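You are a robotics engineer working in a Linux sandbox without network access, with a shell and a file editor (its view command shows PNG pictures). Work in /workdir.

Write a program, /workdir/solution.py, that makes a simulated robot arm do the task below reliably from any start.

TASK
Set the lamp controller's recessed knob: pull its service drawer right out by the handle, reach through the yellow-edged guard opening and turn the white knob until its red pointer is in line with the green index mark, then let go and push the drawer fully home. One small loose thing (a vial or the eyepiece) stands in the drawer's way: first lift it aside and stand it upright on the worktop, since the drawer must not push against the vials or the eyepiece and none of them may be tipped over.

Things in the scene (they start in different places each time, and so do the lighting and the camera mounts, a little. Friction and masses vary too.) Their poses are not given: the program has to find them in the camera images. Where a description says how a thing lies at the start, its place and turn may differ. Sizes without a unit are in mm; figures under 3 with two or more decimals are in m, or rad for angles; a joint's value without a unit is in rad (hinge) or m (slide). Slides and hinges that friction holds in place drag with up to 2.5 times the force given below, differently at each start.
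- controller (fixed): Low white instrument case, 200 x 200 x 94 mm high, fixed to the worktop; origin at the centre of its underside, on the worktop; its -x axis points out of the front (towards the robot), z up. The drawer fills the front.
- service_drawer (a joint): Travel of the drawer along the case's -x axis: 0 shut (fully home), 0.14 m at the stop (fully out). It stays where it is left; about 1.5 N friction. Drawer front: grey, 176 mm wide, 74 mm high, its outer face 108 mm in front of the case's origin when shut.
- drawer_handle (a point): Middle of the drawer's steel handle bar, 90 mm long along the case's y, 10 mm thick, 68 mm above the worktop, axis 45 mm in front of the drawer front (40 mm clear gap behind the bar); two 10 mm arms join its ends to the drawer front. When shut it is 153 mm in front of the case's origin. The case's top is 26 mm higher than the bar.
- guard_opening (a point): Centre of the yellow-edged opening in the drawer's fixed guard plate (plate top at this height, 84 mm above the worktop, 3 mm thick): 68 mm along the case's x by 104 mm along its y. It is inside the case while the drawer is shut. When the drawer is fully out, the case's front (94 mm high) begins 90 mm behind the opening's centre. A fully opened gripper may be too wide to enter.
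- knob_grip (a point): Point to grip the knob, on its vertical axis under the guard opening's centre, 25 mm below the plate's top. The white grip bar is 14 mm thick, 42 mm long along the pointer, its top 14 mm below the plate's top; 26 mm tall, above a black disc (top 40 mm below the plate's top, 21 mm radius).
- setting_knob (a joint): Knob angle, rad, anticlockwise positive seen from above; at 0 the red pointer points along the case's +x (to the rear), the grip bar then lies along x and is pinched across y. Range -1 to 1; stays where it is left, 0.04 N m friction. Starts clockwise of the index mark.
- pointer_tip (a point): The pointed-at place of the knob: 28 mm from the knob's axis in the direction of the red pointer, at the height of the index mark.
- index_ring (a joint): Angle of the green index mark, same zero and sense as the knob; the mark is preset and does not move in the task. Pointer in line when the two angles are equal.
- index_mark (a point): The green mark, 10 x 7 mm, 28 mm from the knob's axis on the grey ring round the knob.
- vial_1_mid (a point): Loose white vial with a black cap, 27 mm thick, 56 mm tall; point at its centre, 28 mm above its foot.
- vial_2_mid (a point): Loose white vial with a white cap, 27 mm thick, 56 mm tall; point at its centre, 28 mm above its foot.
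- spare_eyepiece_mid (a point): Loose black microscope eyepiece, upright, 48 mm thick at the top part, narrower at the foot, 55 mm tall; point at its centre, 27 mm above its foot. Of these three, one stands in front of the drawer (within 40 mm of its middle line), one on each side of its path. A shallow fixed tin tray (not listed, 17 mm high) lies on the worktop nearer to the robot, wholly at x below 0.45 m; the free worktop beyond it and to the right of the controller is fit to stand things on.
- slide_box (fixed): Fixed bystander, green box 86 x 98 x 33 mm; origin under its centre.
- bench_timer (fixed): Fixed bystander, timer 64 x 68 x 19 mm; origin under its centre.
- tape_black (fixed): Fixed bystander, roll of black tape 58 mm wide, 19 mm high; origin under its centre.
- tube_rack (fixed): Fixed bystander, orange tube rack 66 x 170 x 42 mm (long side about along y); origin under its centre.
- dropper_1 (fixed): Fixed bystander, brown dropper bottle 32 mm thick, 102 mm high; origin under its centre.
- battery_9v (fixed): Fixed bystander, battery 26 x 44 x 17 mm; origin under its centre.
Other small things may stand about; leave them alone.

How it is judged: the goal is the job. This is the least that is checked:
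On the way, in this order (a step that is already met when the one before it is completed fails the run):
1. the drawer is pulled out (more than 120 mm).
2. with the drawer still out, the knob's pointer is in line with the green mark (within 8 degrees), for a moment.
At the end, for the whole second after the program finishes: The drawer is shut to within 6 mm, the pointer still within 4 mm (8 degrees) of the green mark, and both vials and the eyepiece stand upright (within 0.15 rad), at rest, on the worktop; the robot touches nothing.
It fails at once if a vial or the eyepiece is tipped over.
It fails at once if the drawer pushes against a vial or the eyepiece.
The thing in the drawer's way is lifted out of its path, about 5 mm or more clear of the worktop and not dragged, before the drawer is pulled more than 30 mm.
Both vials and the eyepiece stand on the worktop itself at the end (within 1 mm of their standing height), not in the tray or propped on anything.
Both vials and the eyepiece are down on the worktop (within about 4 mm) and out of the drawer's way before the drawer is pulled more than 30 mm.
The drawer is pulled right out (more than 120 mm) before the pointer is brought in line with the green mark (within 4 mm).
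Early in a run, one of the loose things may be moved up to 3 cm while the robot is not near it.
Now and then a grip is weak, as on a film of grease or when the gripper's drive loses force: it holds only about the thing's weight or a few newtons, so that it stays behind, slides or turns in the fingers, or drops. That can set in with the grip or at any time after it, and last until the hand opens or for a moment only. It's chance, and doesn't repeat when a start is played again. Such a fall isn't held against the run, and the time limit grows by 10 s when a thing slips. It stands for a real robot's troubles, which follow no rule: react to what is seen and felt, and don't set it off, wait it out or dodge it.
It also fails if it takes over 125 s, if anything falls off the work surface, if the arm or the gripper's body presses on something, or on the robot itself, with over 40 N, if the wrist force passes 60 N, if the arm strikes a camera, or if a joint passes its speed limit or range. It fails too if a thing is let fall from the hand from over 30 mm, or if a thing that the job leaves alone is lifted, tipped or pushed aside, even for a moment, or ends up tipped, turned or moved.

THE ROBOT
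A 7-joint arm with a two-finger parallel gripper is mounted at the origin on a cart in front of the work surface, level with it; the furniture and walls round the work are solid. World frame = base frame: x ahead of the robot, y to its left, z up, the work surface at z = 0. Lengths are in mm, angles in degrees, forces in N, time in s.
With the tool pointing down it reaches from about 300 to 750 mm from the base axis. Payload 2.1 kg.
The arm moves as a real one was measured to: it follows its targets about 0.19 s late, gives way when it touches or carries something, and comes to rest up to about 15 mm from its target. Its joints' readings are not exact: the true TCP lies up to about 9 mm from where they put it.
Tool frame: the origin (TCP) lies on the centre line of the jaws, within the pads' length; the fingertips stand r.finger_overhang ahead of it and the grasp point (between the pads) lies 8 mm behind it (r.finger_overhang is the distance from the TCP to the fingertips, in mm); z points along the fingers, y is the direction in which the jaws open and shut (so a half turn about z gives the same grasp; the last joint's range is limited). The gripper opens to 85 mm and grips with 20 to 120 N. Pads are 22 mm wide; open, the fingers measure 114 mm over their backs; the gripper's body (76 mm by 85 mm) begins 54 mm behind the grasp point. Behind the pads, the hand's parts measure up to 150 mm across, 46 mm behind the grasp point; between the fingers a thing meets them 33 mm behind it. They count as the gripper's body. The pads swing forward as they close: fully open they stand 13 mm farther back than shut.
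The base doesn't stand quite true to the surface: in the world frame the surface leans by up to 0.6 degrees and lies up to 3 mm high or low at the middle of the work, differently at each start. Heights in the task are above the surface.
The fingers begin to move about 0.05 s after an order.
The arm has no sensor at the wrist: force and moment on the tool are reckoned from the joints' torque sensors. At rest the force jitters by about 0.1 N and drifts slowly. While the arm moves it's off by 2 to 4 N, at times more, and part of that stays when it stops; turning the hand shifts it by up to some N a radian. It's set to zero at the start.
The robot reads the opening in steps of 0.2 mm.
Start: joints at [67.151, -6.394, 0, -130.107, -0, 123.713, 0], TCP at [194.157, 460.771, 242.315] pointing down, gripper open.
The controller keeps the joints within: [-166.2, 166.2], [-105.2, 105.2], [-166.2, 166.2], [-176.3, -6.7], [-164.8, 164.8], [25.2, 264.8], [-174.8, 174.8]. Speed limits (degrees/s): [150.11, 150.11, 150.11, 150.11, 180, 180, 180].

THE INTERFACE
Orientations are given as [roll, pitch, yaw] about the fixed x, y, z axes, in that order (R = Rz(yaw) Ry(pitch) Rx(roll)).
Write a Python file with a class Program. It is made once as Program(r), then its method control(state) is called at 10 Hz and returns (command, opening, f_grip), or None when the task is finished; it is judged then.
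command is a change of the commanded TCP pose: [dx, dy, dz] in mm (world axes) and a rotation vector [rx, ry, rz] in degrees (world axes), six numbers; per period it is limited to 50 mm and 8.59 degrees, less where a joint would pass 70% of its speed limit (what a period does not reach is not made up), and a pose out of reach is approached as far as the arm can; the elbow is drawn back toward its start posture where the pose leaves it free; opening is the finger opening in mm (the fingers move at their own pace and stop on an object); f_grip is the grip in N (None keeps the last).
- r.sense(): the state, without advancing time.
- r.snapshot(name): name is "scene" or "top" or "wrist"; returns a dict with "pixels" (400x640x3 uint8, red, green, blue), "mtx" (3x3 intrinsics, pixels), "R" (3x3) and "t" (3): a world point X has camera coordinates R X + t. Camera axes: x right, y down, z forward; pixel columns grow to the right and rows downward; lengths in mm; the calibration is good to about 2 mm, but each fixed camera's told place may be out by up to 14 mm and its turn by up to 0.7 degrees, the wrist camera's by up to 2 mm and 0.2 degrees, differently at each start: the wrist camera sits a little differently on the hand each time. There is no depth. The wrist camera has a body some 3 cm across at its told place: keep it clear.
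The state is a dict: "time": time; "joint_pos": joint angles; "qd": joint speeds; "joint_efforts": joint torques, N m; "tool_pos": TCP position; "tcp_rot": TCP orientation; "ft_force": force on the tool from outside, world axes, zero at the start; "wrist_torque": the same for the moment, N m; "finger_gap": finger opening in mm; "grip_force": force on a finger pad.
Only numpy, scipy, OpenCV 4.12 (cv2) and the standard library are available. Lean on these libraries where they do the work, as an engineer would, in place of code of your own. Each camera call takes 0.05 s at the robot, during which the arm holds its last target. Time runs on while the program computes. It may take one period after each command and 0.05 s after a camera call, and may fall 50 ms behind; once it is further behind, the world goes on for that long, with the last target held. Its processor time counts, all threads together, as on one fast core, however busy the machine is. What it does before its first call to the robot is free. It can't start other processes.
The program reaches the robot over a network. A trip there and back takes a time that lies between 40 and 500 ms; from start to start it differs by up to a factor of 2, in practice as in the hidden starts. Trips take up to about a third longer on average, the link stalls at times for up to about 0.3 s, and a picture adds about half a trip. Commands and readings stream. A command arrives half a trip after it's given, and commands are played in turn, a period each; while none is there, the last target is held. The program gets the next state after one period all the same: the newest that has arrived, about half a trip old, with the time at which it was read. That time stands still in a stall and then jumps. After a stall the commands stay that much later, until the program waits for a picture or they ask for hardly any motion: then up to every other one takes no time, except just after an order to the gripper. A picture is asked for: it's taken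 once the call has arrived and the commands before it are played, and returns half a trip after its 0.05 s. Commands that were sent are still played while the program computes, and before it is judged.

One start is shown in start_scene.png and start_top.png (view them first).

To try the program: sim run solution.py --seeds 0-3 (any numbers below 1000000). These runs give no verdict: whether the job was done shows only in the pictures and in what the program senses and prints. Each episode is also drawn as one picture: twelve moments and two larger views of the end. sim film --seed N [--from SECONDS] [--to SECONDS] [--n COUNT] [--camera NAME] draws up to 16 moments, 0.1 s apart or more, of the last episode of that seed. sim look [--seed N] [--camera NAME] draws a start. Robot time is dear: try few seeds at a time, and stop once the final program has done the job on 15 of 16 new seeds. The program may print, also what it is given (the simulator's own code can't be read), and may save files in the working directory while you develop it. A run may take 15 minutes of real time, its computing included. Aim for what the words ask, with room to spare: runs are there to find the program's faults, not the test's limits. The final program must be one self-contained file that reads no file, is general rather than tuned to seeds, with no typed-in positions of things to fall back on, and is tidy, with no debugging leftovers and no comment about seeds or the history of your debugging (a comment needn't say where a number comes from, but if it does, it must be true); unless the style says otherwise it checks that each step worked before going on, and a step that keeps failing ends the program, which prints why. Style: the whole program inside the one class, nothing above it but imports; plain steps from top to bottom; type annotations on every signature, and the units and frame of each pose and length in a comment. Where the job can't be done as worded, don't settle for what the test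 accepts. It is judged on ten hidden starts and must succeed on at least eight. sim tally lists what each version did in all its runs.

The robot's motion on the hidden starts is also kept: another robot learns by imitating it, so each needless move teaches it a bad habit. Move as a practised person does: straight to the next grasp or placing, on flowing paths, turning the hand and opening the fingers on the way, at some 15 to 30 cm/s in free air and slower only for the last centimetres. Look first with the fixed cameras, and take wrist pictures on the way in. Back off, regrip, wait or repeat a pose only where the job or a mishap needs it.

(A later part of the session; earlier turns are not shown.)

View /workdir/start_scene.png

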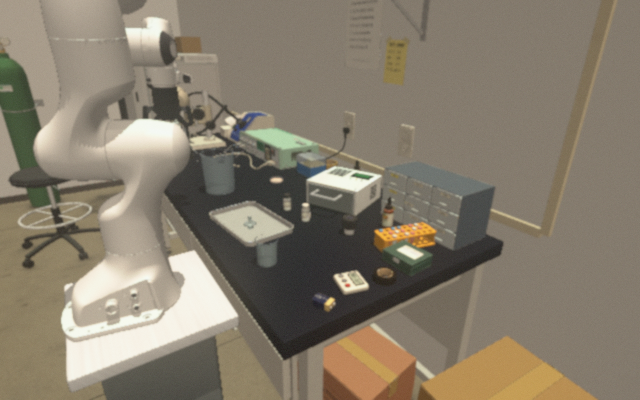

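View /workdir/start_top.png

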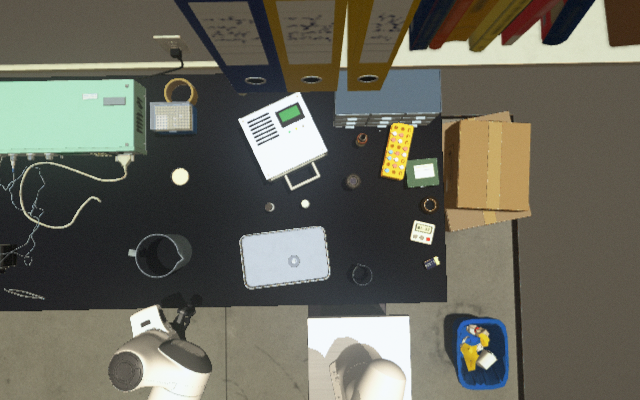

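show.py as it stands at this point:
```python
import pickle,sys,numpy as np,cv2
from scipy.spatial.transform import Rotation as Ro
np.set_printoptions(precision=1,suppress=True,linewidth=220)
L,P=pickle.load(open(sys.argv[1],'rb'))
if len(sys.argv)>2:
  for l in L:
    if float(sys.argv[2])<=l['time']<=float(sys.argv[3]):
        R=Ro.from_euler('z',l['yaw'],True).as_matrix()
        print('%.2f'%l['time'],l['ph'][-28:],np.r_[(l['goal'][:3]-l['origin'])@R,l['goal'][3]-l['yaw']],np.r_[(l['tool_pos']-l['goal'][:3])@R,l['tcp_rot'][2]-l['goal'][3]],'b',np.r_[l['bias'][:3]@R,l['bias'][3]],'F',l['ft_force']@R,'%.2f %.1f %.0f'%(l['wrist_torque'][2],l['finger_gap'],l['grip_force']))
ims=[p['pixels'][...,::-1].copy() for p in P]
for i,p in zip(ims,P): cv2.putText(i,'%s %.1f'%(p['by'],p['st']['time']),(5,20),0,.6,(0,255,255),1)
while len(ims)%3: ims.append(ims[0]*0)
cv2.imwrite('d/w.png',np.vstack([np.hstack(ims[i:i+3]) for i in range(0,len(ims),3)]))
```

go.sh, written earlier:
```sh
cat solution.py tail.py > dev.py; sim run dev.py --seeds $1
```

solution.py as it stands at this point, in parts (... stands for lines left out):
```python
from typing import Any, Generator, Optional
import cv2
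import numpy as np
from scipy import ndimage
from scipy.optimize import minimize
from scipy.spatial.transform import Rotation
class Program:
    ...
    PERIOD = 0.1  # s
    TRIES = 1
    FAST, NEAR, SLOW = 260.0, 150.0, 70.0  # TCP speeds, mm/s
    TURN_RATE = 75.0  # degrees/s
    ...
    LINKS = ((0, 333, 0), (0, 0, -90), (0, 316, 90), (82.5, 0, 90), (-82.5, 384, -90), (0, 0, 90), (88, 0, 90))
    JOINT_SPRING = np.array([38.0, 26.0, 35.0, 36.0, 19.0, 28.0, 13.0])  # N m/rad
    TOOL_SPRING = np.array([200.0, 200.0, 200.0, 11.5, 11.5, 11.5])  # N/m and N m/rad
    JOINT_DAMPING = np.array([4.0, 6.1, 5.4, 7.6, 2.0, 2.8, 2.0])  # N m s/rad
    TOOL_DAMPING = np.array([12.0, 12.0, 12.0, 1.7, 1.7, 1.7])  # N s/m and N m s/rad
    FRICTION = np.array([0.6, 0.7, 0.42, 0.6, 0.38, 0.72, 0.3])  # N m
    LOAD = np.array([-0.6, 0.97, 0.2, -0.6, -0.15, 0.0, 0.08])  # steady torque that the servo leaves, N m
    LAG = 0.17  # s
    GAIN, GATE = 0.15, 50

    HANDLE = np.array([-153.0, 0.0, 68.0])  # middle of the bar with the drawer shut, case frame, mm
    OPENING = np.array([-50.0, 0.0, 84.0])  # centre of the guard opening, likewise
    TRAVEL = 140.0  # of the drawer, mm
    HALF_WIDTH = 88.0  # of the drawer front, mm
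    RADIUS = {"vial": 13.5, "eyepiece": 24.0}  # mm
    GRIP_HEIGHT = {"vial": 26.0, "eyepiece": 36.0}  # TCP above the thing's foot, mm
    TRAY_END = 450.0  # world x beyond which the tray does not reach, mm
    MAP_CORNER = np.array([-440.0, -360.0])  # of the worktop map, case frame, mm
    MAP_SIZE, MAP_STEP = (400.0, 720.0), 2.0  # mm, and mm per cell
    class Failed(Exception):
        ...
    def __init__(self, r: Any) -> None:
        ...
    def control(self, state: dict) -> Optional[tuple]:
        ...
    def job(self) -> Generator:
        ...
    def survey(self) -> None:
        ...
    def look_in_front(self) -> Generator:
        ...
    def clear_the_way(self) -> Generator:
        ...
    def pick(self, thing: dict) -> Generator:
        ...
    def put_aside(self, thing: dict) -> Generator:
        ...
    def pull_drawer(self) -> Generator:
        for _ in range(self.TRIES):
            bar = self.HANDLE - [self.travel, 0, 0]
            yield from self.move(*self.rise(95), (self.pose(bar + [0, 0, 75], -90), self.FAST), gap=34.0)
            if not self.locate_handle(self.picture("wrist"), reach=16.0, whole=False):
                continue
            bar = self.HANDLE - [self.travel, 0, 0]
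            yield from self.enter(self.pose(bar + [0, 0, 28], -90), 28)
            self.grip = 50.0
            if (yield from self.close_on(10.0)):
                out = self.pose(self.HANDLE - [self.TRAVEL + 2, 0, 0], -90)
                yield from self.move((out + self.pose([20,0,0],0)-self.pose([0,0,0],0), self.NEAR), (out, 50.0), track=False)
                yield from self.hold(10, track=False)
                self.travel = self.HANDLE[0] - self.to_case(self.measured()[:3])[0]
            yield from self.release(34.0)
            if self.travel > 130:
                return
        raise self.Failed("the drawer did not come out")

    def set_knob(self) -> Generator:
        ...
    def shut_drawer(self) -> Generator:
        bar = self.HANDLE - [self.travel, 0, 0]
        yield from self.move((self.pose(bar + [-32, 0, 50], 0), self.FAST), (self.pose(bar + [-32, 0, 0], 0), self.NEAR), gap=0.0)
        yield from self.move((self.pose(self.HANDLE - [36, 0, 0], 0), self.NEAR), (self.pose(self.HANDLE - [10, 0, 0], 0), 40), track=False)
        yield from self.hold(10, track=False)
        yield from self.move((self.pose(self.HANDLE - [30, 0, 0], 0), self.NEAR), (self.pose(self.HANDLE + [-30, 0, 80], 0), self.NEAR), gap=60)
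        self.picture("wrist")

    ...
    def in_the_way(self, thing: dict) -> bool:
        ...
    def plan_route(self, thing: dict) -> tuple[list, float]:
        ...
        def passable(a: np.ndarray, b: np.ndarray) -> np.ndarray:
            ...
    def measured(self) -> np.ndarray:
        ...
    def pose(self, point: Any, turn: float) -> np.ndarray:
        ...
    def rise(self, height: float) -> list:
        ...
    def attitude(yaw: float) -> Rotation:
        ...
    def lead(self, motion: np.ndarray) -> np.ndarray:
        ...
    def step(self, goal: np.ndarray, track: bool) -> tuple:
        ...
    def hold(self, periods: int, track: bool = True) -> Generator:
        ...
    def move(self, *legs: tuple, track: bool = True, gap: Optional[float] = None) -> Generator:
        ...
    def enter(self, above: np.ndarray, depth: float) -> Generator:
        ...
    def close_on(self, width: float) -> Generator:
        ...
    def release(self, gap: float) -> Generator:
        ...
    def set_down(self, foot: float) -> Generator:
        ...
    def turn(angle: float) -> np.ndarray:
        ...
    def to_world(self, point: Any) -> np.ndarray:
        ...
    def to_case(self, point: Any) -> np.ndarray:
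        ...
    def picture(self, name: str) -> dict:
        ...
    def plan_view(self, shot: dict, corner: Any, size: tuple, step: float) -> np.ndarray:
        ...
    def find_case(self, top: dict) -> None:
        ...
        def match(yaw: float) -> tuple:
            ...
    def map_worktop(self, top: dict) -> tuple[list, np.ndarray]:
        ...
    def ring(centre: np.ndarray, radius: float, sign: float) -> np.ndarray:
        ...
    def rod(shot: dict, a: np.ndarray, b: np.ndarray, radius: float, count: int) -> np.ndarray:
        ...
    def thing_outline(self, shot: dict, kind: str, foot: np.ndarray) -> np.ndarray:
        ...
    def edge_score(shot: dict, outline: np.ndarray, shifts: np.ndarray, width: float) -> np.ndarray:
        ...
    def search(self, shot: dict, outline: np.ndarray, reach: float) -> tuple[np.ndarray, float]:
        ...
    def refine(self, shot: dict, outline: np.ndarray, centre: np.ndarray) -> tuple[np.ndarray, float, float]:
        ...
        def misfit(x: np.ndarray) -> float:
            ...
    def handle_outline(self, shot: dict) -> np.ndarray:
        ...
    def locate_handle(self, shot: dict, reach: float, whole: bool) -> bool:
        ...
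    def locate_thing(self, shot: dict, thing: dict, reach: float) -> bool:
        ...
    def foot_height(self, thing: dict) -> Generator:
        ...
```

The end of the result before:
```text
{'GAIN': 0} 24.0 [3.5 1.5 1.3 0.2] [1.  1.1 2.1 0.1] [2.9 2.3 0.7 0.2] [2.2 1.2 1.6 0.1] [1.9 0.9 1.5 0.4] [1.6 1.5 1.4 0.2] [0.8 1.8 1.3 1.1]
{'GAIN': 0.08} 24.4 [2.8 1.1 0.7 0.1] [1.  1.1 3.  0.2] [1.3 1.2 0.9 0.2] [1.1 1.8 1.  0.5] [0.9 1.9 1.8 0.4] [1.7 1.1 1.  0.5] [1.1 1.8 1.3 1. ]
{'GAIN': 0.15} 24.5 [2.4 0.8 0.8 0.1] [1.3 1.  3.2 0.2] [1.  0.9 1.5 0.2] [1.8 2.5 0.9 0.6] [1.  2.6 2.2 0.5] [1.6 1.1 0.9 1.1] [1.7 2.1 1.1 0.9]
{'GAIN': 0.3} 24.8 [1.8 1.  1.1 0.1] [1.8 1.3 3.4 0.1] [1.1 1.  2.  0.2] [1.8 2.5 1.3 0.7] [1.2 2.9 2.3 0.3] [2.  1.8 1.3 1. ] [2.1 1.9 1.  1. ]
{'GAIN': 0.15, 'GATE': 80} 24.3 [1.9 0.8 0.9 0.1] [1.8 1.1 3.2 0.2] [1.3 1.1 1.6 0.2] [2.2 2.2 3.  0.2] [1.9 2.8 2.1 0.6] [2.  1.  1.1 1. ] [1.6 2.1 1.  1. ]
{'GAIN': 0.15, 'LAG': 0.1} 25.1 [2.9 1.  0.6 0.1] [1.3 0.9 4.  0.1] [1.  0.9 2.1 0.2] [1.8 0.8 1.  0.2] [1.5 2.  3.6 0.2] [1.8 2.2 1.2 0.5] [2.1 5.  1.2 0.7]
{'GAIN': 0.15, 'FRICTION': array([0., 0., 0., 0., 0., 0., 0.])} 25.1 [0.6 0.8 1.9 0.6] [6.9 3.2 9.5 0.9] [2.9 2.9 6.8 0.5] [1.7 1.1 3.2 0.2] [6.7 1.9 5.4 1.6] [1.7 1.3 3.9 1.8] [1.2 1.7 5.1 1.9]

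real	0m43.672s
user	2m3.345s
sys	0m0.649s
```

```bash
cd /workdir; sed -i 's/GAIN, GATE = 0.15, 50/GAIN, GATE = 0.1, 50/; s/\[self.TRAVEL + 2, 0, 0\]/[self.TRAVEL + 10, 0, 0]/; s/self.HANDLE - \[10, 0, 0\], 0), 40/self.HANDLE - [6, 0, 0], 0), 40/' solution.py; bash go.sh 5; python3 show.py $(ls -t d/r_*|head -1) 3.5 60 | awk 'NR%2'
```

View /workdir/d/w.png

```text
seed 5: ran (32.66 s)
  peaks (forces smoothed over 0.04 s; joint_speed as a share of its limit): {'wrist_N': 8.09, 'joint_speed': 0.49}
  printed:
      3.0 search locate_handle [ 8.1 -6.   0. ] 2.49
      3.0 refine [-1.5 -0.1  2.5] 0.5 2.52
      3.0 search locate_thing [-3.  -0.5  0. ] 1.66
      3.0 search locate_thing [-1.  -0.6  0. ] 2.41
      3.0 search locate_thing [-1.6  2.   0. ] 2.25
      4.9 search locate_thing [-2.4  1.8  0. ] 2.58
      6.7 closed True 25.461 30.910879488292267 [-2.1 -0.1  0.9] [ 2.8 -2.3  0.6]
      8.1 foot 18.508012576964717 (np.float32(2.6740456), array([ 0.,  0., -6.]))
     10.0 foot 21.02281203516506 (np.float32(2.6384578), array([-0.7,  2.9,  0. ]))
     14.9 search locate_handle [0.3 1.2 0. ] 2.08
     17.8 closed True 7.866 53.57882559299469 [-0.8  1.3  0.4] [-0.6 -5.8 -3. ]
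    d/r_2195737.pkl travel 141.3
seed 5 drawn, picture: /workdir/pics/film_7_5.png
1 run
3.62 clear_the_way/pick/move [-221.4   -3.8  124.5   -0.2] [27.  10.5 76.4 -0. ] b [-1.2  0.2  0.3 -0.1] F [ 1.  -1.9 -0.2] 0.05 59.6 0
3.81 clear_the_way/pick/move [-229.7   -7.2   98.3   -0. ] [31.2 13.1 96.8 -0.2] b [-1.2  0.1  0.2 -0.2] F [ 2.2 -1.5  0.9] -0.13 59.0 0
4.03 clear_the_way/pick/move [-232.9   -8.6   88.2   -0. ] [24.7 10.4 85.1 -0.3] b [-1.2  0.1  0.2 -0.2] F [ 2.4 -1.6  0.9] -0.23 59.0 0
4.24 lear_the_way/pick/enter/move [-233.4   -8.3   85.8   -0. ] [14.8  6.1 59.  -0.3] b [-1.   0.1  0.3 -0.1] F [ 2.5 -1.4  0.7] -0.24 59.0 0
5.07 lear_the_way/pick/enter/move [-235.    -7.1   72.3   -0. ] [ 0.1 -1.6 14.5 -0.1] b [-0.7  0.1  0.5 -0.1] F [ 2.1 -1.1  0.5] -0.23 59.0 0
5.25 lear_the_way/pick/enter/move [-235.4   -6.8   57.3   -0. ] [ 0.5 -1.9 29.5 -0.1] b [-0.4  0.1  0.7 -0.1] F [ 2.1 -1.1  0.6] -0.23 59.0 0
5.47 lear_the_way/pick/enter/move [-235.4   -6.8   43.3   -0. ] [ 0.7 -1.4 43.5 -0.1] b [-0.3  0.1  0.6 -0.1] F [ 2.3 -1.8  0.1] -0.18 59.0 0
5.67 lear_the_way/pick/enter/move [-235.4   -6.8   30.6   -0. ] [ 0.7 -1.  51.1 -0. ] b [-0.2  0.1  0.5 -0.1] F [ 2.3 -2.3  0.1] -0.14 59.0 0
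5.85 lear_the_way/pick/enter/move [-235.4   -6.8   26.    -0. ] [-0.4 -0.5 42.9 -0. ] b [-0.2  0.1  0.5 -0.1] F [ 2.1 -2.   1.5] -0.14 59.0 0
6.08 /pick/close_on/close_on/hold [-235.4   -6.8   26.    -0. ] [-1.1 -0.2 24.7 -0.1] b [-0.2  0.1  0.5 -0.1] F [ 2.5 -2.2  0.5] -0.17 59.0 0
6.28 /pick/close_on/close_on/hold [-235.4   -6.8   26.    -0. ] [-1.7 -0.6 10.4 -0.2] b [-0.2  0.1  0.5 -0.1] F [ 1.7 -1.4 -0.1] -0.13 59.0 0
6.47 /pick/close_on/close_on/hold [-235.4   -6.8   26.    -0. ] [-2.4 -0.9  2.5 -0.2] b [-0.2  0.1  0.5 -0.1] F [ 2.3 -0.3  0.2] -0.37 49.5 0
6.62 /pick/close_on/close_on/hold [-235.4   -6.8   26.    -0. ] [-2.5 -0.5  0.8 -0.1] b [-0.2  0.1  0.5 -0.1] F [ 2.6 -1.3  0.3] -0.28 26.9 1
6.86 clear_the_way/pick/move [-235.4   -6.8   30.7   -0. ] [-2.1  0.3 -3.7 -0. ] b [ 0.2  0.1  0.4 -0.1] F [ 2.6 -2.3  0.8] -0.18 25.5 31
7.07 clear_the_way/pick/move [-235.4   -6.8   42.5   -0. ] [ -2.1   0.9 -15.6  -0. ] b [ 0.5 -0.   0.2 -0.1] F [ 2.1 -2.   1.2] -0.17 25.5 31
7.28 clear_the_way/pick/move [-235.4   -6.8   47.8   -0. ] [ -2.    0.9 -20.9  -0. ] b [ 0.8 -0.2  0.2 -0.1] F [ 1.6 -2.3  1.1] -0.08 25.5 31
7.45 foot_height/foot_height/hold [-235.4   -6.8   48.    -0. ] [ -1.6   1.1 -20.3  -0. ] b [ 0.9 -0.2  0.2 -0.1] F [ 1.1 -1.9 -1.3] -0.00 25.5 31
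8.26 clear_the_way/put_aside/move [-240.3  -17.7   48.    -0. ] [ 6.2 12.5  3.4  0. ] b [ 0.6 -0.5 -0.4 -0.1] F [ 1.8 -0.6 -1.1] -0.25 25.5 31
8.43 clear_the_way/put_aside/move [-253.6  -47.9   48.    -0. ] [19.5 42.7  3.4  0. ] b [ 0.4 -0.8 -1.  -0.1] F [ 2.  -0.7 -1. ] -0.26 25.5 31
8.61 clear_the_way/put_aside/move [-268.2  -80.8   48.    -0. ] [34.1 75.6  3.3  0. ] b [ 0.3 -1.  -1.4 -0.1] F [ 2.1 -0.7 -1. ] -0.27 25.5 31
8.76 clear_the_way/put_aside/move [-282.2 -112.3   48.    -0. ] [ 47.9 106.3   3.2   0. ] b [ 0.2 -1.  -1.7 -0.1] F [ 1.9 -0.3 -0.6] -0.21 25.5 31
9.05 clear_the_way/put_aside/move [-289.4 -128.7   48.    -0. ] [ 45.4 101.3   1.6   0. ] b [ 0.2 -1.  -1.7 -0.1] F [ 2.4  0.2 -0.1] -0.40 25.5 31
9.23 foot_height/foot_height/hold [-290. -130.   48.   -0.] [34.7 76.4  2.1  0.1] b [ 0.2 -1.  -1.7 -0.1] F [ 2.1 -1.  -0.2] -0.19 25.5 31
10.09 _way/put_aside/set_down/move [-290. -130.   45.   -0.] [ 0.7 -2.6  2.9 -0.5] b [ 0.2 -1.  -1.7 -0.1] F [ 2.6 -0.6 -0.9] -0.35 25.5 31
10.25 _way/put_aside/set_down/move [-290.  -130.    36.8   -0. ] [ 0.7 -2.6 11.2 -0.5] b [ 0.2 -1.  -1.7 -0.1] F [ 2.6 -0.8 -1.1] -0.35 25.5 31
10.47 _way/put_aside/set_down/move [-290.  -130.    28.2   -0. ] [ 0.8 -2.6 19.7 -0.5] b [ 0.2 -1.  -1.7 -0.1] F [ 2.8 -0.6 -0.9] -0.41 25.5 31
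10.68 _way/put_aside/set_down/move [-290.  -130.    24.2   -0. ] [ 0.1 -1.5 22.  -0.4] b [ 0.2 -1.  -1.7 -0.1] F [ 2.4 -1.1 -0.6] -0.30 25.5 31
10.85 _way/put_aside/set_down/hold [-290. -130.   24.   -0.] [ 0.1 -0.7 18.8 -0.3] b [ 0.2 -1.  -1.7 -0.1] F [ 1.8 -1.   1.3] -0.20 25.5 31
11.09 _way/put_aside/set_down/hold [-290. -130.   24.   -0.] [-0.5 -0.2  9.  -0.1] b [ 0.2 -1.  -1.7 -0.1] F [ 2.6 -1.  -0.4] -0.33 25.5 31
11.28 _way/put_aside/set_down/hold [-290. -130.   24.   -0.] [-1.3 -0.4  1.6 -0.2] b [ 0.2 -1.  -1.7 -0.1] F [-2.9  0.4 23.6] -0.20 25.5 33
11.49 _way/put_aside/set_down/hold [-290. -130.   24.   -0.] [-0.  -0.3  1.8 -0.2] b [ 0.2 -1.  -1.7 -0.1] F [ 2.1 -1.1  1.2] -0.31 25.5 31
11.68 e_way/put_aside/release/hold [-290. -130.   24.   -0.] [-0.  -0.3  1.8 -0.1] b [ 0.2 -1.  -1.7 -0.1] F [ 2.2 -1.2  1.3] -0.32 25.5 31
11.88 e_way/put_aside/release/hold [-290. -130.   24.   -0.] [ 0.  -0.2  1.8 -0. ] b [ 0.2 -1.  -1.7 -0.1] F [ 1.9 -1.3  0.7] -0.21 25.5 31
12.68 pull_drawer/move [-290.  -130.    41.3   -0. ] [ -0.4   0.8 -16.9  -0. ] b [ 0.3 -1.1 -1.8 -0.1] F [ 1.7 -1.5 -0.1] -0.11 53.0 0
12.83 pull_drawer/move [-286.6 -126.7   82.4   -2.3] [ -3.8  -2.5 -57.9   2.2] b [ 0.3 -1.2 -1.9 -0.1] F [ 1.6 -1.5 -0. ] -0.11 53.0 0
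13.08 pull_drawer/move [-269.8 -110.8  102.1  -13.3] [-20.6 -18.3 -77.7  13.3] b [ 0.4 -1.3 -1.9 -0.1] F [ 1.8 -1.4 -0.1] -0.12 53.0 0
13.21 pull_drawer/move [-247.   -89.2  110.1  -28.3] [-42.5 -40.2 -84.1  28.2] b [ 0.3 -1.4 -1.9 -0.1] F [ 2.1 -1.6 -0.9] -0.17 53.0 0
13.47 pull_drawer/move [-224.1  -67.5  118.1  -43.3] [-63.2 -61.3 -64.9  42.1] b [ 0.3 -1.4 -1.9 -0.1] F [ 1.6 -1.3 -1. ] -0.19 53.0 0
13.66 pull_drawer/move [-201.3  -45.8  126.1  -58.3] [-76.1 -79.9 -36.7  50.1] b [ 0.3 -1.4 -1.9 -0.1] F [ 1.4 -2.2  0.1] -0.14 34.4 0
13.87 pull_drawer/move [-178.5  -24.2  134.1  -73.3] [-80.8 -87.3 -27.4  51.5] b [ 0.3 -1.4 -1.9 -0.1] F [ 1.  -3.   0.6] -0.13 33.9 0
14.06 pull_drawer/move [-159.1   -5.8  140.9  -86. ] [-80.7 -83.  -29.2  50.4] b [ 0.3 -1.4 -1.9 -0.1] F [ 1.7 -3.4 -0.4] -0.36 33.9 0
14.28 pull_drawer/move [-153.   -0.  143.  -90.] [-61.1 -61.9 -23.7  37.9] b [ 0.3 -1.4 -1.9 -0.1] F [ 2.2 -3.5 -0.9] -0.60 33.9 0
15.05 pull_drawer/enter/move [-153.2   -0.9  133.   -90. ] [-0.2  3.   8.7  1.2] b [ 0.5 -1.9 -1.6 -0.4] F [ 0.5 -3.7  0.7] -0.70 33.9 0
15.22 pull_drawer/enter/move [-153.1   -0.3  106.7  -90. ] [-0.1  0.3 34.9  0.7] b [ 0.5 -2.1 -1.3 -0.5] F [ 0.3 -3.4 -0.2] -0.56 33.9 0
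15.44 pull_drawer/enter/move [-153.    -0.    86.6  -90. ] [-0.2 -0.6 54.8  0.4] b [ 0.4 -2.1 -1.3 -0.5] F [ 1.1 -2.9 -0.4] -0.59 33.9 0
15.65 pull_drawer/enter/move [-153.     0.    73.5  -90. ] [-0.7 -0.7 65.7  0.1] b [ 0.5 -2.1 -1.4 -0.5] F [ 1.8 -3.6  0.7] -0.78 33.9 0
15.81 pull_drawer/enter/move [-153.     0.    68.2  -90. ] [-0.9 -0.9 62.2 -0.1] b [ 0.6 -2.1 -1.4 -0.5] F [ 2.2 -2.9  0.9] -0.74 33.9 0
16.01 pull_drawer/enter/hold [-153.    0.   68.  -90.] [-1.7 -1.1 37.7 -0.4] b [ 0.8 -2.  -1.5 -0.4] F [ 0.9 -4.1  0.7] -0.79 33.9 0
16.26 pull_drawer/enter/hold [-153.    0.   68.  -90.] [-1.9 -2.4 10.4 -0.5] b [ 1.1 -1.6 -1.5 -0.4] F [ 2.2 -4.4 -0.4] -0.96 33.9 0
16.44 pull_drawer/enter/hold [-153.    0.   68.  -90.] [-1.7 -3.1  0.7 -0.5] b [ 1.4 -1.1 -1.5 -0.3] F [ 2.5 -4.3  0.3] -0.99 33.9 0
16.67 pull_drawer/enter/hold [-153.    0.   68.  -90.] [-1.7 -3.  -2.2 -0.5] b [ 1.5 -0.7 -1.1 -0.2] F [ 2.8 -3.5  1.1] -0.89 33.9 0
16.82 pull_drawer/enter/hold [-153.    0.   68.  -90.] [-1.7 -2.5 -2.2 -0.5] b [ 1.8 -0.4 -0.7 -0.2] F [ 1.7 -4.2  1.5] -0.89 33.9 0
17.06 pull_drawer/enter/hold [-153.    0.   68.  -90.] [-1.8 -1.4 -2.2 -0.4] b [ 2.  -0.3 -0.5 -0.1] F [ 1.2 -4.4  0.9] -0.86 33.9 0
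17.25 rawer/close_on/close_on/hold [-153.    0.   68.  -90.] [-1.1 -0.4 -1.6 -0.3] b [ 2.  -0.3 -0.5 -0.1] F [ 2.1 -3.5  0.3] -0.82 33.9 0
17.47 rawer/close_on/close_on/hold [-153.    0.   68.  -90.] [ 0.4  0.7 -0.4 -0.3] b [ 2.  -0.3 -0.5 -0.1] F [ 1.4 -3.9 -0.7] -0.81 33.9 0
17.67 rawer/close_on/close_on/hold [-153.    0.   68.  -90.] [ 1.3  1.2  0.4 -0.2] b [ 2.  -0.3 -0.5 -0.1] F [ 1.2 -3.7 -1.1] -0.76 24.4 0
17.78 pull_drawer/move [-155.5    0.    68.   -90. ] [ 1.7  1.3  0.4 -0.2] b [ 2.  -0.3 -0.5 -0.1] F [-0.6 -5.8 -3. ] -0.87 7.9 54
18.05 pull_drawer/move [-175.5    0.    68.   -90. ] [21.8  1.2  0.4 -0.2] b [ 2.  -0.3 -0.5 -0.1] F [ 0.2 -4.2  0.4] -0.88 7.9 54
18.25 pull_drawer/move [-205.5    0.    68.   -90. ] [51.8  1.2  0.4 -0.2] b [ 2.  -0.3 -0.5 -0.1] F [-0.  -4.3  0.4] -0.91 7.9 54
18.44 pull_drawer/move [-235.5    0.    68.   -90. ] [81.8  1.2  0.4 -0.1] b [ 2.  -0.3 -0.5 -0.1] F [ 1.5 -3.8 -1.6] -0.86 7.9 54
18.65 pull_drawer/move [-264.9    0.    68.   -90. ] [108.3   1.4   0.5  -0.1] b [ 2.  -0.3 -0.5 -0.1] F [ 4.6 -3.7 -2.4] -0.81 7.9 54
18.87 pull_drawer/move [-286.1    0.    68.   -90. ] [106.1   2.    0.4  -0. ] b [ 2.  -0.3 -0.5 -0.1] F [ 5.8 -3.5 -3.2] -1.00 7.9 54
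19.07 pull_drawer/move [-296.9   -0.    68.   -90. ] [86.1  2.6  0.4 -0. ] b [ 2.  -0.3 -0.5 -0.1] F [ 4.4 -3.3 -3.3] -0.94 7.9 54
19.22 pull_drawer/move [-302.4   -0.    68.   -90. ] [68.   3.   0.3 -0. ] b [ 2.  -0.3 -0.5 -0.1] F [ 4.9 -1.9 -4.1] -0.77 7.9 54
19.45 pull_drawer/hold [-303.    0.   68.  -90.] [35.6  3.7  0.3  0. ] b [ 2.  -0.3 -0.5 -0.1] F [ 4.5 -3.5 -2.3] -1.14 7.9 54
19.65 pull_drawer/hold [-303.    0.   68.  -90.] [17.8  4.1  0.3  0. ] b [ 2.  -0.3 -0.5 -0.1] F [ 4.8 -2.2 -2.1] -1.03 7.9 54
19.83 pull_drawer/hold [-303.    0.   68.  -90.] [9.1 4.3 0.2 0.1] b [ 2.  -0.3 -0.5 -0.1] F [ 3.9 -2.4 -2. ] -0.98 7.9 54
19.96 pull_drawer/hold [-303.    0.   68.  -90.] [8.7 4.4 0.2 0.1] b [ 2.  -0.3 -0.5 -0.1] F [ 5.  -2.6 -1.4] -0.97 7.9 54
20.27 pull_drawer/hold [-303.    0.   68.  -90.] [8.7 4.4 0.2 0.1] b [ 2.  -0.3 -0.5 -0.1] F [ 5.3 -2.3 -2.2] -0.96 7.9 54
20.46 pull_drawer/release/hold [-303.    0.   68.  -90.] [8.7 4.3 0.2 0.1] b [ 2.  -0.3 -0.5 -0.1] F [ 5.3 -2.2 -2.3] -0.96 7.9 54
20.62 pull_drawer/release/hold [-303.    0.   68.  -90.] [8.7 4.4 0.2 0.1] b [ 2.  -0.3 -0.5 -0.1] F [ 5.4 -2.3 -2.2] -0.97 7.9 54
20.85 set_knob/move [-302.6    0.    84.6  -89.8] [  8.3   4.4 -16.4  -0.2] b [ 0.3 -1.1 -0.5 -0.1] F [ 5.4 -2.3 -2.2] -0.98 7.9 54
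21.07 set_knob/move [-292.3    0.   114.8  -83.8] [ -5.3   3.8 -47.2  -6.1] b [-0.6 -1.7 -0.4 -0.1] F [ 3.1 -4.   0.2] -1.06 32.3 0
21.27 set_knob/move [-268.3    0.   125.9  -69.8] [-31.3   3.5 -57.3 -20.1] b [-0.8 -2.2 -0.4 -0.2] F [ 3.3 -4.3  0.6] -1.14 33.9 0
21.47 set_knob/move [-242.5    0.   133.9  -54.8] [-58.2   3.3 -59.2 -35. ] b [-0.9 -2.5 -0.5 -0.2] F [ 3.  -3.9 -0.5] -1.00 33.9 0
21.65 set_knob/move [-216.7   -0.   142.   -39.8] [-82.1   2.8 -47.7 -46.8] b [-0.9 -2.7 -0.5 -0.3] F [ 0.6 -3.9 -1. ] -0.77 33.9 0
21.82 set_knob/move [-196.5    0.   148.4  -28. ] [-89.8   3.2 -34.6 -50.4] b [-0.9 -2.7 -0.5 -0.3] F [ 2.1 -3.5 -0.5] -0.81 33.9 0
22.04 set_knob/move [-191.3    0.   150.   -25. ] [-70.1   1.7 -21.2 -38.1] b [-0.9 -2.7 -0.5 -0.3] F [ 2.1 -3.4  0. ] -0.72 33.9 0
22.80 set_knob/move [-191.3    0.   135.3  -25. ] [-0.  -1.5 15.5 -1. ] b [-0.8 -2.3 -0.6 -0. ] F [ 1.9 -1.5  0.3] -0.31 33.9 0
23.02 set_knob/move [-191.3    0.   115.7  -25. ] [-0.1 -0.9 35.2 -0.5] b [-0.8 -2.2 -0.7  0.1] F [ 2.1 -1.9 -0.4] -0.36 33.9 0
23.20 set_knob/move [-190.8    0.   114.9  -23.8] [-0.7 -0.8 35.9 -1.6] b [-0.6 -2.  -0.9  0.1] F [ 2.1 -2.2 -0.4] -0.37 33.9 0
23.88 set_knob/move [-186.8   -0.   122.1  -13.8] [ -7.   -1.4 -10.6 -11.2] b [-0.2 -1.8 -0.6  0.1] F [ 2.2 -3.3 -0.2] -0.30 33.9 0
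24.18 set_knob/move [-180.8    0.   132.9    1.2] [-12.6  -1.4 -21.4 -26.2] b [ 0.1 -1.6 -0.2  0.1] F [ 1.6 -3.2  0.1] -0.22 33.9 0
24.37 set_knob/move [-174.9   -0.   143.4   15.8] [-17.4  -1.2 -31.1 -39.2] b [ 0.2 -1.4  0.1 -0.1] F [ 1.5 -2.1 -0.7] -0.28 33.9 0
24.57 set_knob/move [-171.6   -0.   149.4   24.2] [-15.5   0.8 -30.7 -39. ] b [ 0.1 -1.6  0.3 -0.3] F [ 1.3 -1.5 -1.2] -0.19 33.9 0
24.73 shut_drawer/move [-175.5   -0.   149.1   24.3] [ -5.8   1.7 -21.9 -28.6] b [-0.4 -1.8  0.1 -0.2] F [ 1.5 -2.  -0.7] -0.05 33.9 0
25.52 shut_drawer/move [-209.5   -0.   142.1   18.8] [41.5  0.7 11.1  5.4] b [-1.  -1.9 -0.5 -0.1] F [ 0.6 -0.5 -0.6] 0.02 33.9 0
25.67 shut_drawer/move [-260.4   -0.   131.6   10.6] [92.4  0.7 21.7 13.8] b [-1.4 -2.  -1.  -0. ] F [ 0.6 -0.6 -0.3] 0.04 33.9 0
25.93 shut_drawer/move [-307.4   -0.   119.6    3. ] [135.3   0.3  33.1  20.6] b [-1.4 -2.1 -1.3  0.1] F [ 2.5 -0.6  0. ] -0.09 33.9 0
26.12 shut_drawer/move [-325.9   -0.    96.7    0.1] [139.9  -1.4  56.6  21.2] b [-1.2 -2.  -1.6  0.2] F [ 3.7 -1.7  0.4] -0.00 33.9 0
26.32 shut_drawer/move [-326.3    0.    73.7   -0. ] [106.7  -4.   75.4  15.4] b [-1.2 -2.  -1.6  0.2] F [ 2.8 -1.3  0.9] -0.10 33.9 0
26.52 shut_drawer/move [-326.3    0.    68.    -0. ] [53.1 -3.5 70.5  7.6] b [-1.2 -2.  -1.6  0.2] F [2.3 0.3 0.4] -0.44 33.9 0
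26.73 shut_drawer/move [-316.3   -0.    68.    -0. ] [ 1.5 -3.4 52.4  2.3] b [-1.2 -2.  -1.6  0.2] F [ 0.6 -1.1  1.5] -0.18 28.2 0
26.91 shut_drawer/move [-288.8    0.    68.    -0. ] [-39.1  -3.4  28.3   0.7] b [-1.2 -2.  -1.6  0.2] F [ 1.8 -0.9  0.4] -0.29 1.9 0
27.13 shut_drawer/move [-258.8    0.    68.    -0. ] [-71.5  -2.4   3.2   0.3] b [-1.2 -2.  -1.6  0.2] F [ 3.  -1.5  0.2] -0.30 0.0 0
27.34 shut_drawer/move [-228.8   -0.    68.    -0. ] [-97.4  -1.1  -2.5   0.3] b [-1.2 -2.  -1.6  0.2] F [ 1.2 -1.7  0.5] -0.06 0.0 0
27.45 shut_drawer/move [-200.3   -0.    68.    -0. ] [-117.3    0.3   -1.3    0.2] b [-1.2 -2.  -1.6  0.2] F [ 1.3 -1.4 -0.2] -0.13 0.0 0
27.74 shut_drawer/move [-183.9   -0.    68.    -0. ] [-100.1    0.3   -0.9   -0.2] b [-1.2 -2.  -1.6  0.2] F [-1.3 -1.5  0.7] -0.06 0.0 1
27.90 shut_drawer/move [-175.6   -0.    68.    -0. ] [-85.8  -0.2  -1.1  -0. ] b [-1.2 -2.  -1.6  0.2] F [-0.2 -2.1  2.7] 0.01 0.0 1
28.10 shut_drawer/move [-167.6   -0.    68.    -0. ] [-69.8  -0.7  -1.3   0. ] b [-1.2 -2.  -1.6  0.2] F [-0.9 -2.3  1.5] -0.06 0.0 1
28.35 shut_drawer/move [-161.   -0.   68.   -0.] [-44.2  -1.4  -1.3   0.1] b [-1.2 -2.  -1.6  0.2] F [-0.1 -1.9  0.7] -0.13 0.0 1
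28.54 shut_drawer/move [-159.   -0.   68.   -0.] [-30.   -1.6  -1.3   0.1] b [-1.2 -2.  -1.6  0.2] F [ 0.1 -1.9  1.2] -0.17 0.0 1
28.73 shut_drawer/hold [-159.   -0.   68.   -0.] [-21.5  -1.8  -1.3   0.1] b [-1.2 -2.  -1.6  0.2] F [-0.4 -1.9  0.6] -0.17 0.0 1
28.89 shut_drawer/hold [-159.   -0.   68.   -0.] [-15.7  -1.9  -1.3   0.1] b [-1.2 -2.  -1.6  0.2] F [-1.6 -2.3  0. ] 0.08 0.0 1
29.13 shut_drawer/hold [-159.   -0.   68.   -0.] [-10.6  -2.1  -1.3   0.1] b [-1.2 -2.  -1.6  0.2] F [-2.7 -1.9 -0. ] -0.05 0.0 2
29.30 shut_drawer/hold [-159.   -0.   68.   -0.] [-10.6  -2.1  -1.2   0.1] b [-1.2 -2.  -1.6  0.2] F [-2.4 -2.   0.1] -0.10 0.0 2
29.54 shut_drawer/hold [-159.   -0.   68.   -0.] [-10.6  -2.1  -1.3   0.1] b [-1.2 -2.  -1.6  0.2] F [-2.8 -1.9  0.5] -0.05 0.0 2
29.74 shut_drawer/move [-168.    0.   69.   -0.] [-1.6 -2.1 -2.3  0.1] b [-0.2 -1.8 -1.5  0.2] F [-3.  -1.8  0.6] -0.04 0.0 2
29.94 shut_drawer/move [-181.5   -0.    83.    -0. ] [ 11.9  -2.2 -16.3   0.1] b [-0.2 -1.8 -1.5  0.2] F [-3.  -1.8  0.6] -0.03 -0.0 2
30.12 shut_drawer/move [-183.    -0.   111.5   -0. ] [ 13.4  -2.2 -44.8   0.1] b [ 0.6 -1.6 -1.4  0.2] F [-2.9 -1.7  0.7] -0.05 -0.0 2
30.32 shut_drawer/move [-183.    -0.   138.5   -0. ] [ 13.2  -2.1 -71.7   0.1] b [ 0.7 -1.2 -0.9  0.2] F [ 0.5 -1.1 -1.5] -0.17 0.0 1
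30.51 shut_drawer/move [-183.   -0.  148.   -0.] [  9.6  -1.4 -75.1   0.3] b [ 0.6 -1.  -0.9  0.1] F [ 2.3 -1.3 -1.1] -0.24 8.3 0
```

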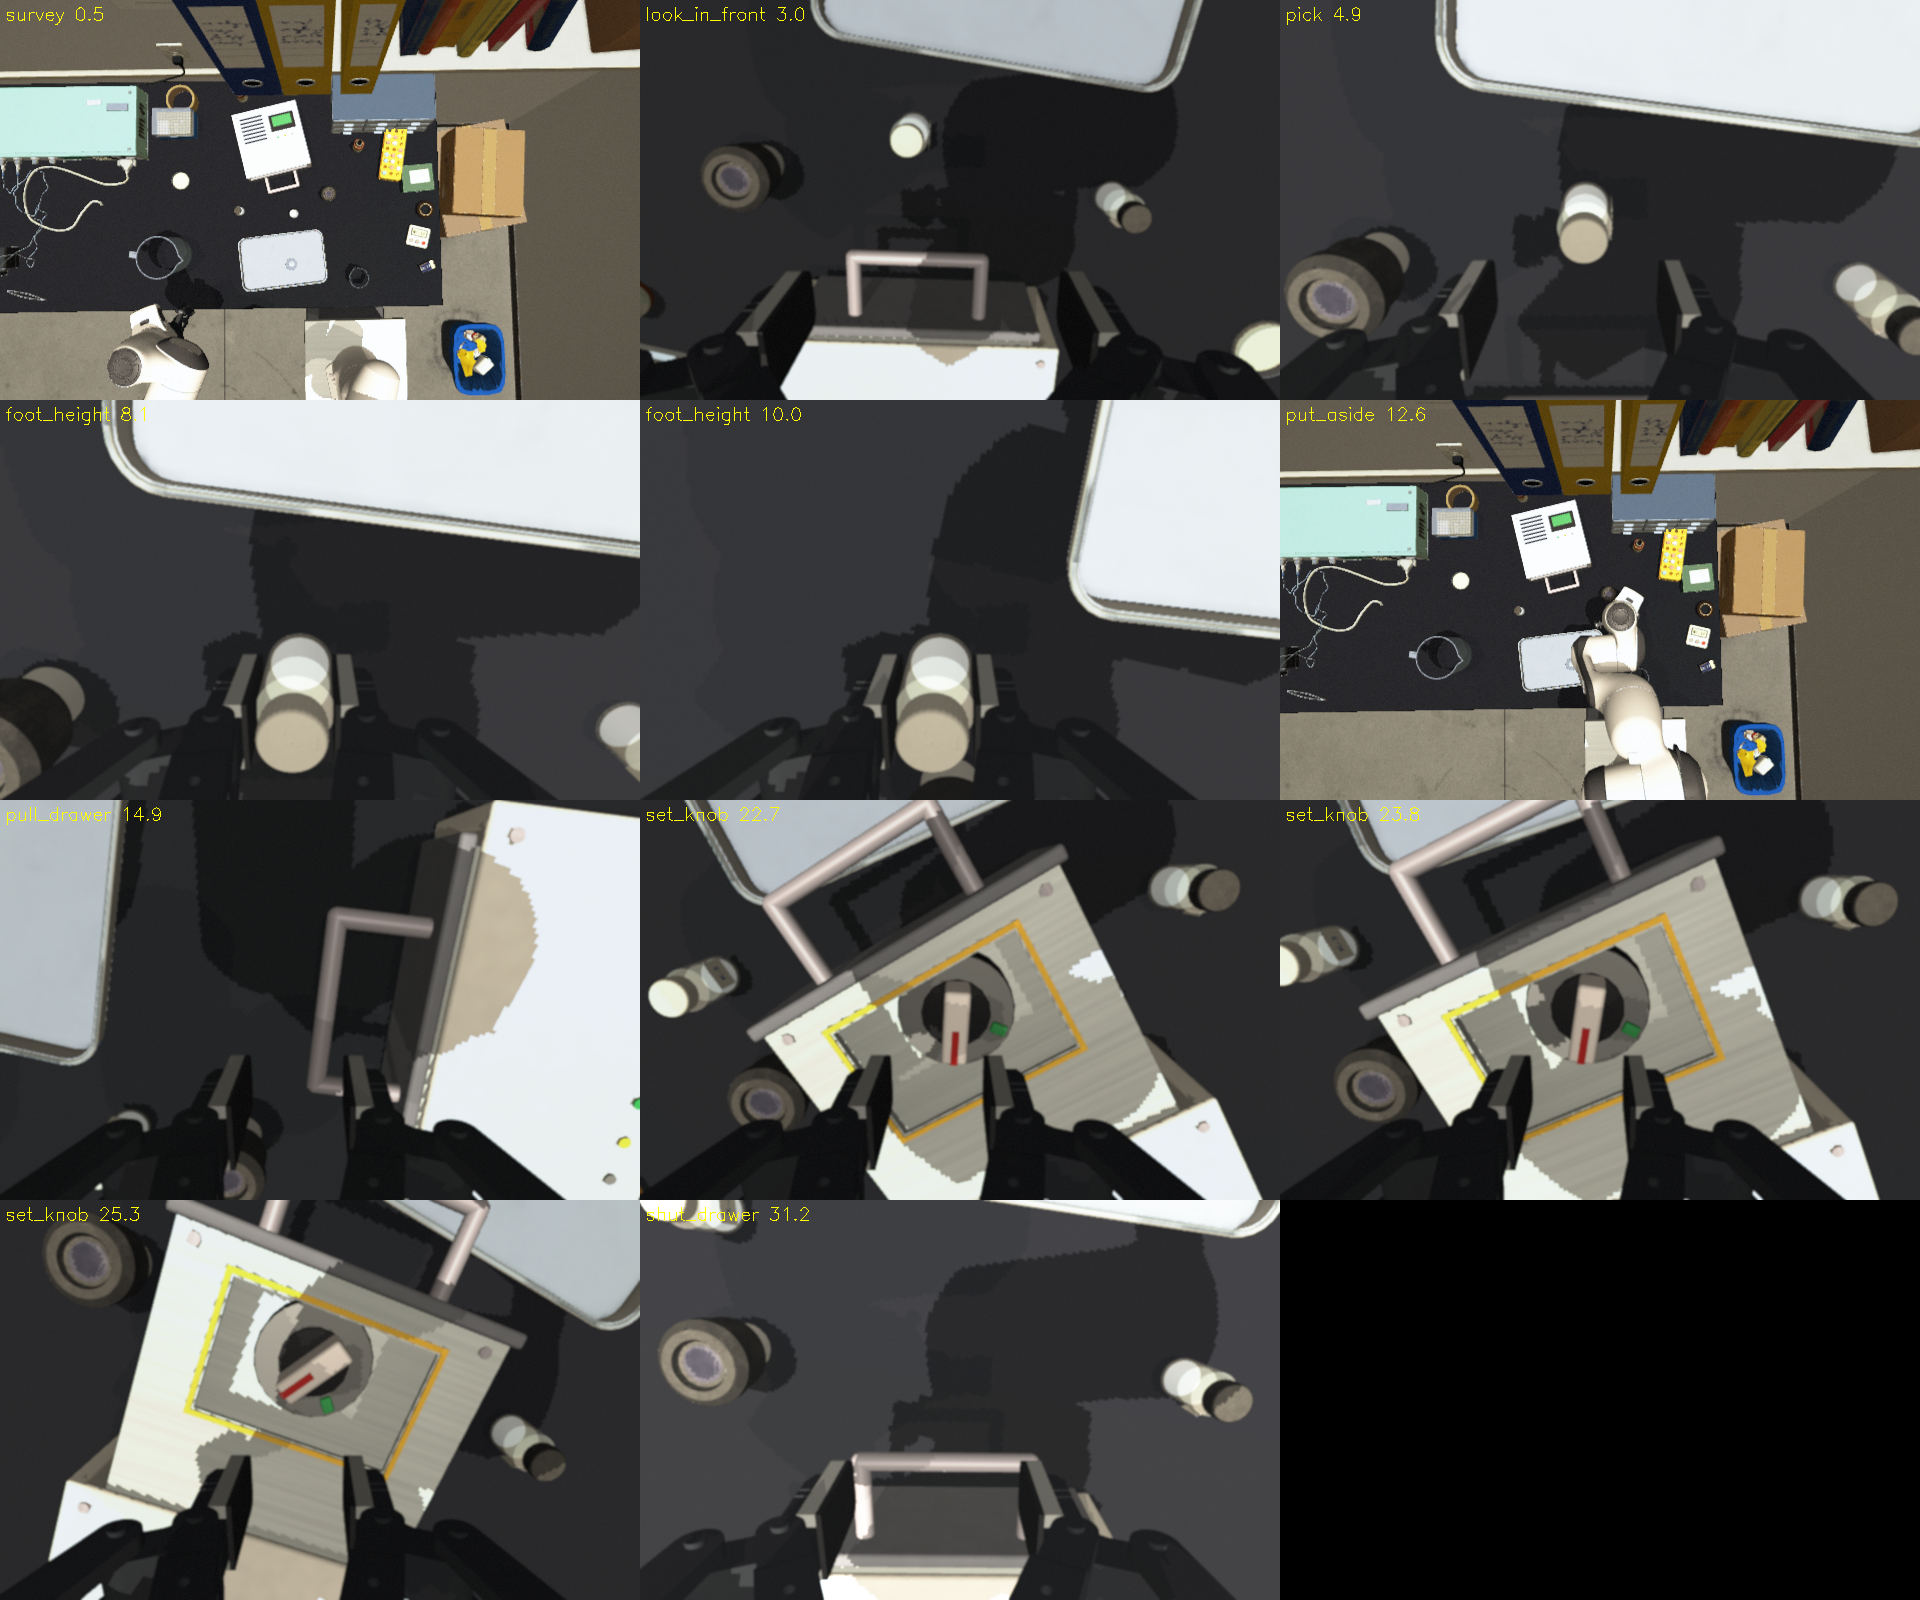

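```bash
cd /workdir; cat > an8.py <<'E'
import pickle,sys,numpy as np,cv2
from solution import Program
np.set_printoptions(precision=2,suppress=True,linewidth=200)
L,P=pickle.load(open('d/r_2195737.pkl','rb'))
class R:
    def sense(s): return s.c['st']
    def snapshot(s,n): return s.c
r=R(); r.c=P[0]; p=Program(r); out=[]; rays=[]
for i in (7,8,9):
    r.c=P[i]; s=p.picture('wrist'); p.origin=P[i]['origin'];p.yaw=P[i]['yaw']; p.travel=140
    t=s['tones']; y=dict(s,tones=np.dstack([np.minimum(t[...,0],t[...,1]*1.2)-t[...,2]]*3))
    def frame(a,w):
        c=np.array([-190,0,84.]); o=[]
        for A,B in (([-1,-1],[-1,1]),([1,-1],[1,1]),([-1,-1],[1,-1]),([-1,1],[1,1])):
            h=np.array([34+a,52+a]); X=p.to_world(c+np.c_[np.linspace(A*h,B*h,14)[1:-1],np.zeros(12)]); n=p.turn(p.yaw)@([1,0,0] if A[0]==B[0] else [0,1,0])
            o+=[np.c_[X+k*w*n,np.tile(k*n,(12,1)),np.ones(12)] for k in(1,-1)]
        return np.concatenate(o)
    o0=p.origin.copy()
    for a,w in ((1.5,1.5),(2,1.5),(2,2),(2.5,1.5),(2.5,2.5)):
        p.origin=o0; sh,sc=p.search(y,frame(a,w),12); p.origin=o0+sh; f=p.refine(y,frame(a,w),p.to_world([-190,0,84])); print(i,a,w,(sh+f[0])@p.turn(p.yaw),f[1:],sc)
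    p.origin=o0; p.locate_handle(s,10,True); print('handle',(p.origin-o0)@p.turn(p.yaw),p.yaw-P[i]['yaw'])
    v=p.plan_view(s,[-240,-70,84],(100,140),.25); out.append(v)
    px=s['pixels'].astype(float); g=(px[...,1]>1.4*px[...,0])&(px[...,1]>1.3*px[...,2])&(px[...,1]>40); u=np.argwhere(g).mean(0)[::-1]
    d=s['R'].T@np.linalg.solve(s['mtx'],[*u,1]); print([ (z,p.to_case(s['eye']+d*(p.origin[2]+z-s['eye'][2])/d[2])[:2]-[-190,0]) for z in (38,41,44)],px[g].mean(0))
    rd=(px[...,0]>2*px[...,1])&(px[...,0]>40); print(px[rd].mean(0),rd.sum())
cv2.imwrite('d/m.png',np.hstack(out)[...,::-1])
E
python3 an8.py
```

View /workdir/d/m.png

```text
7 1.5 1.5 [-2.15  1.44  2.18] (np.float64(-0.3078305893661958), np.float64(2.400710105895996)) 2.2635474
7 2 1.5 [-1.33  1.    0.16] (np.float64(-0.20822333978059523), np.float64(2.41668701171875)) 2.4070308
7 2 2 [-1.27  0.94 -0.01] (np.float64(-0.16055289942377798), np.float64(2.249647378921509)) 2.234395
7 2.5 1.5 [-0.47  0.57 -2.14] (np.float64(-0.1321469912460359), np.float64(2.428764820098877)) 2.27707
7 2.5 2.5 [-0.38  0.51 -2.26] (np.float64(-0.3101053631165519), np.float64(1.842868447303772)) 1.7327479
handle [ 2.41 -9.37 -1.77] -2.232373404738766
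[(38, array([20.16, 20.08])), (41, array([18.96, 20.37])), (44, array([17.76, 20.66]))] [ 44.13 100.61  53.66]
[141.78  40.63  36.01] 179
8 1.5 1.5 [-2.2   1.33  1.74] (np.float64(-0.30815867931676866), np.float64(2.4145419597625732)) 2.31174
8 2 1.5 [-1.44  0.91 -0.28] (np.float64(-0.33720301189566276), np.float64(2.4335367679595947)) 2.4019465
8 2 2 [-1.53  0.95 -0.13] (np.float64(-0.2833933894867342), np.float64(2.259051561355591)) 2.23129
8 2.5 1.5 [-0.72  0.52 -2.29] (np.float64(-0.32586952892710125), np.float64(2.442190170288086)) 2.2482796
8 2.5 2.5 [-0.73  0.59 -2.12] (np.float64(-0.30131651727818787), np.float64(1.8227428197860718)) 1.6864809
handle [ 1.81 -6.95 -2.41] -1.6931110959406652
[(38, array([20.89, 19.36])), (41, array([19.67, 19.6 ])), (44, array([18.46, 19.84]))] [ 43.93 100.63  53.7 ]
[140.7   39.77  35.29] 208
9 1.5 1.5 [-2.02 -0.85  1.57] (np.float64(-0.12768768282668902), np.float64(2.7715132236480713)) 2.668721
9 2 1.5 [-1.42 -0.62 -0.57] (np.float64(-0.14272820479406892), np.float64(2.7895631790161133)) 2.759713
9 2 2 [-1.4  -0.62 -0.52] (np.float64(-0.18588214663338673), np.float64(2.571614980697632)) 2.5386207
9 2.5 1.5 [-0.82 -0.42 -2.63] (np.float64(-0.1220391943170574), np.float64(2.7970192432403564)) 2.5579143
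9 2.5 2.5 [-0.84 -0.49 -2.52] (np.float64(-0.19242233591201663), np.float64(2.058936834335327)) 1.8617148
handle [10.9   4.73 -2.76] 1.1924583774432467
[(38, array([12.28, 15.75])), (41, array([11.32, 15.32])), (44, array([10.36, 14.89]))] [ 53.25 118.68  63.95]
[141.02  42.84  37.97] 208
```

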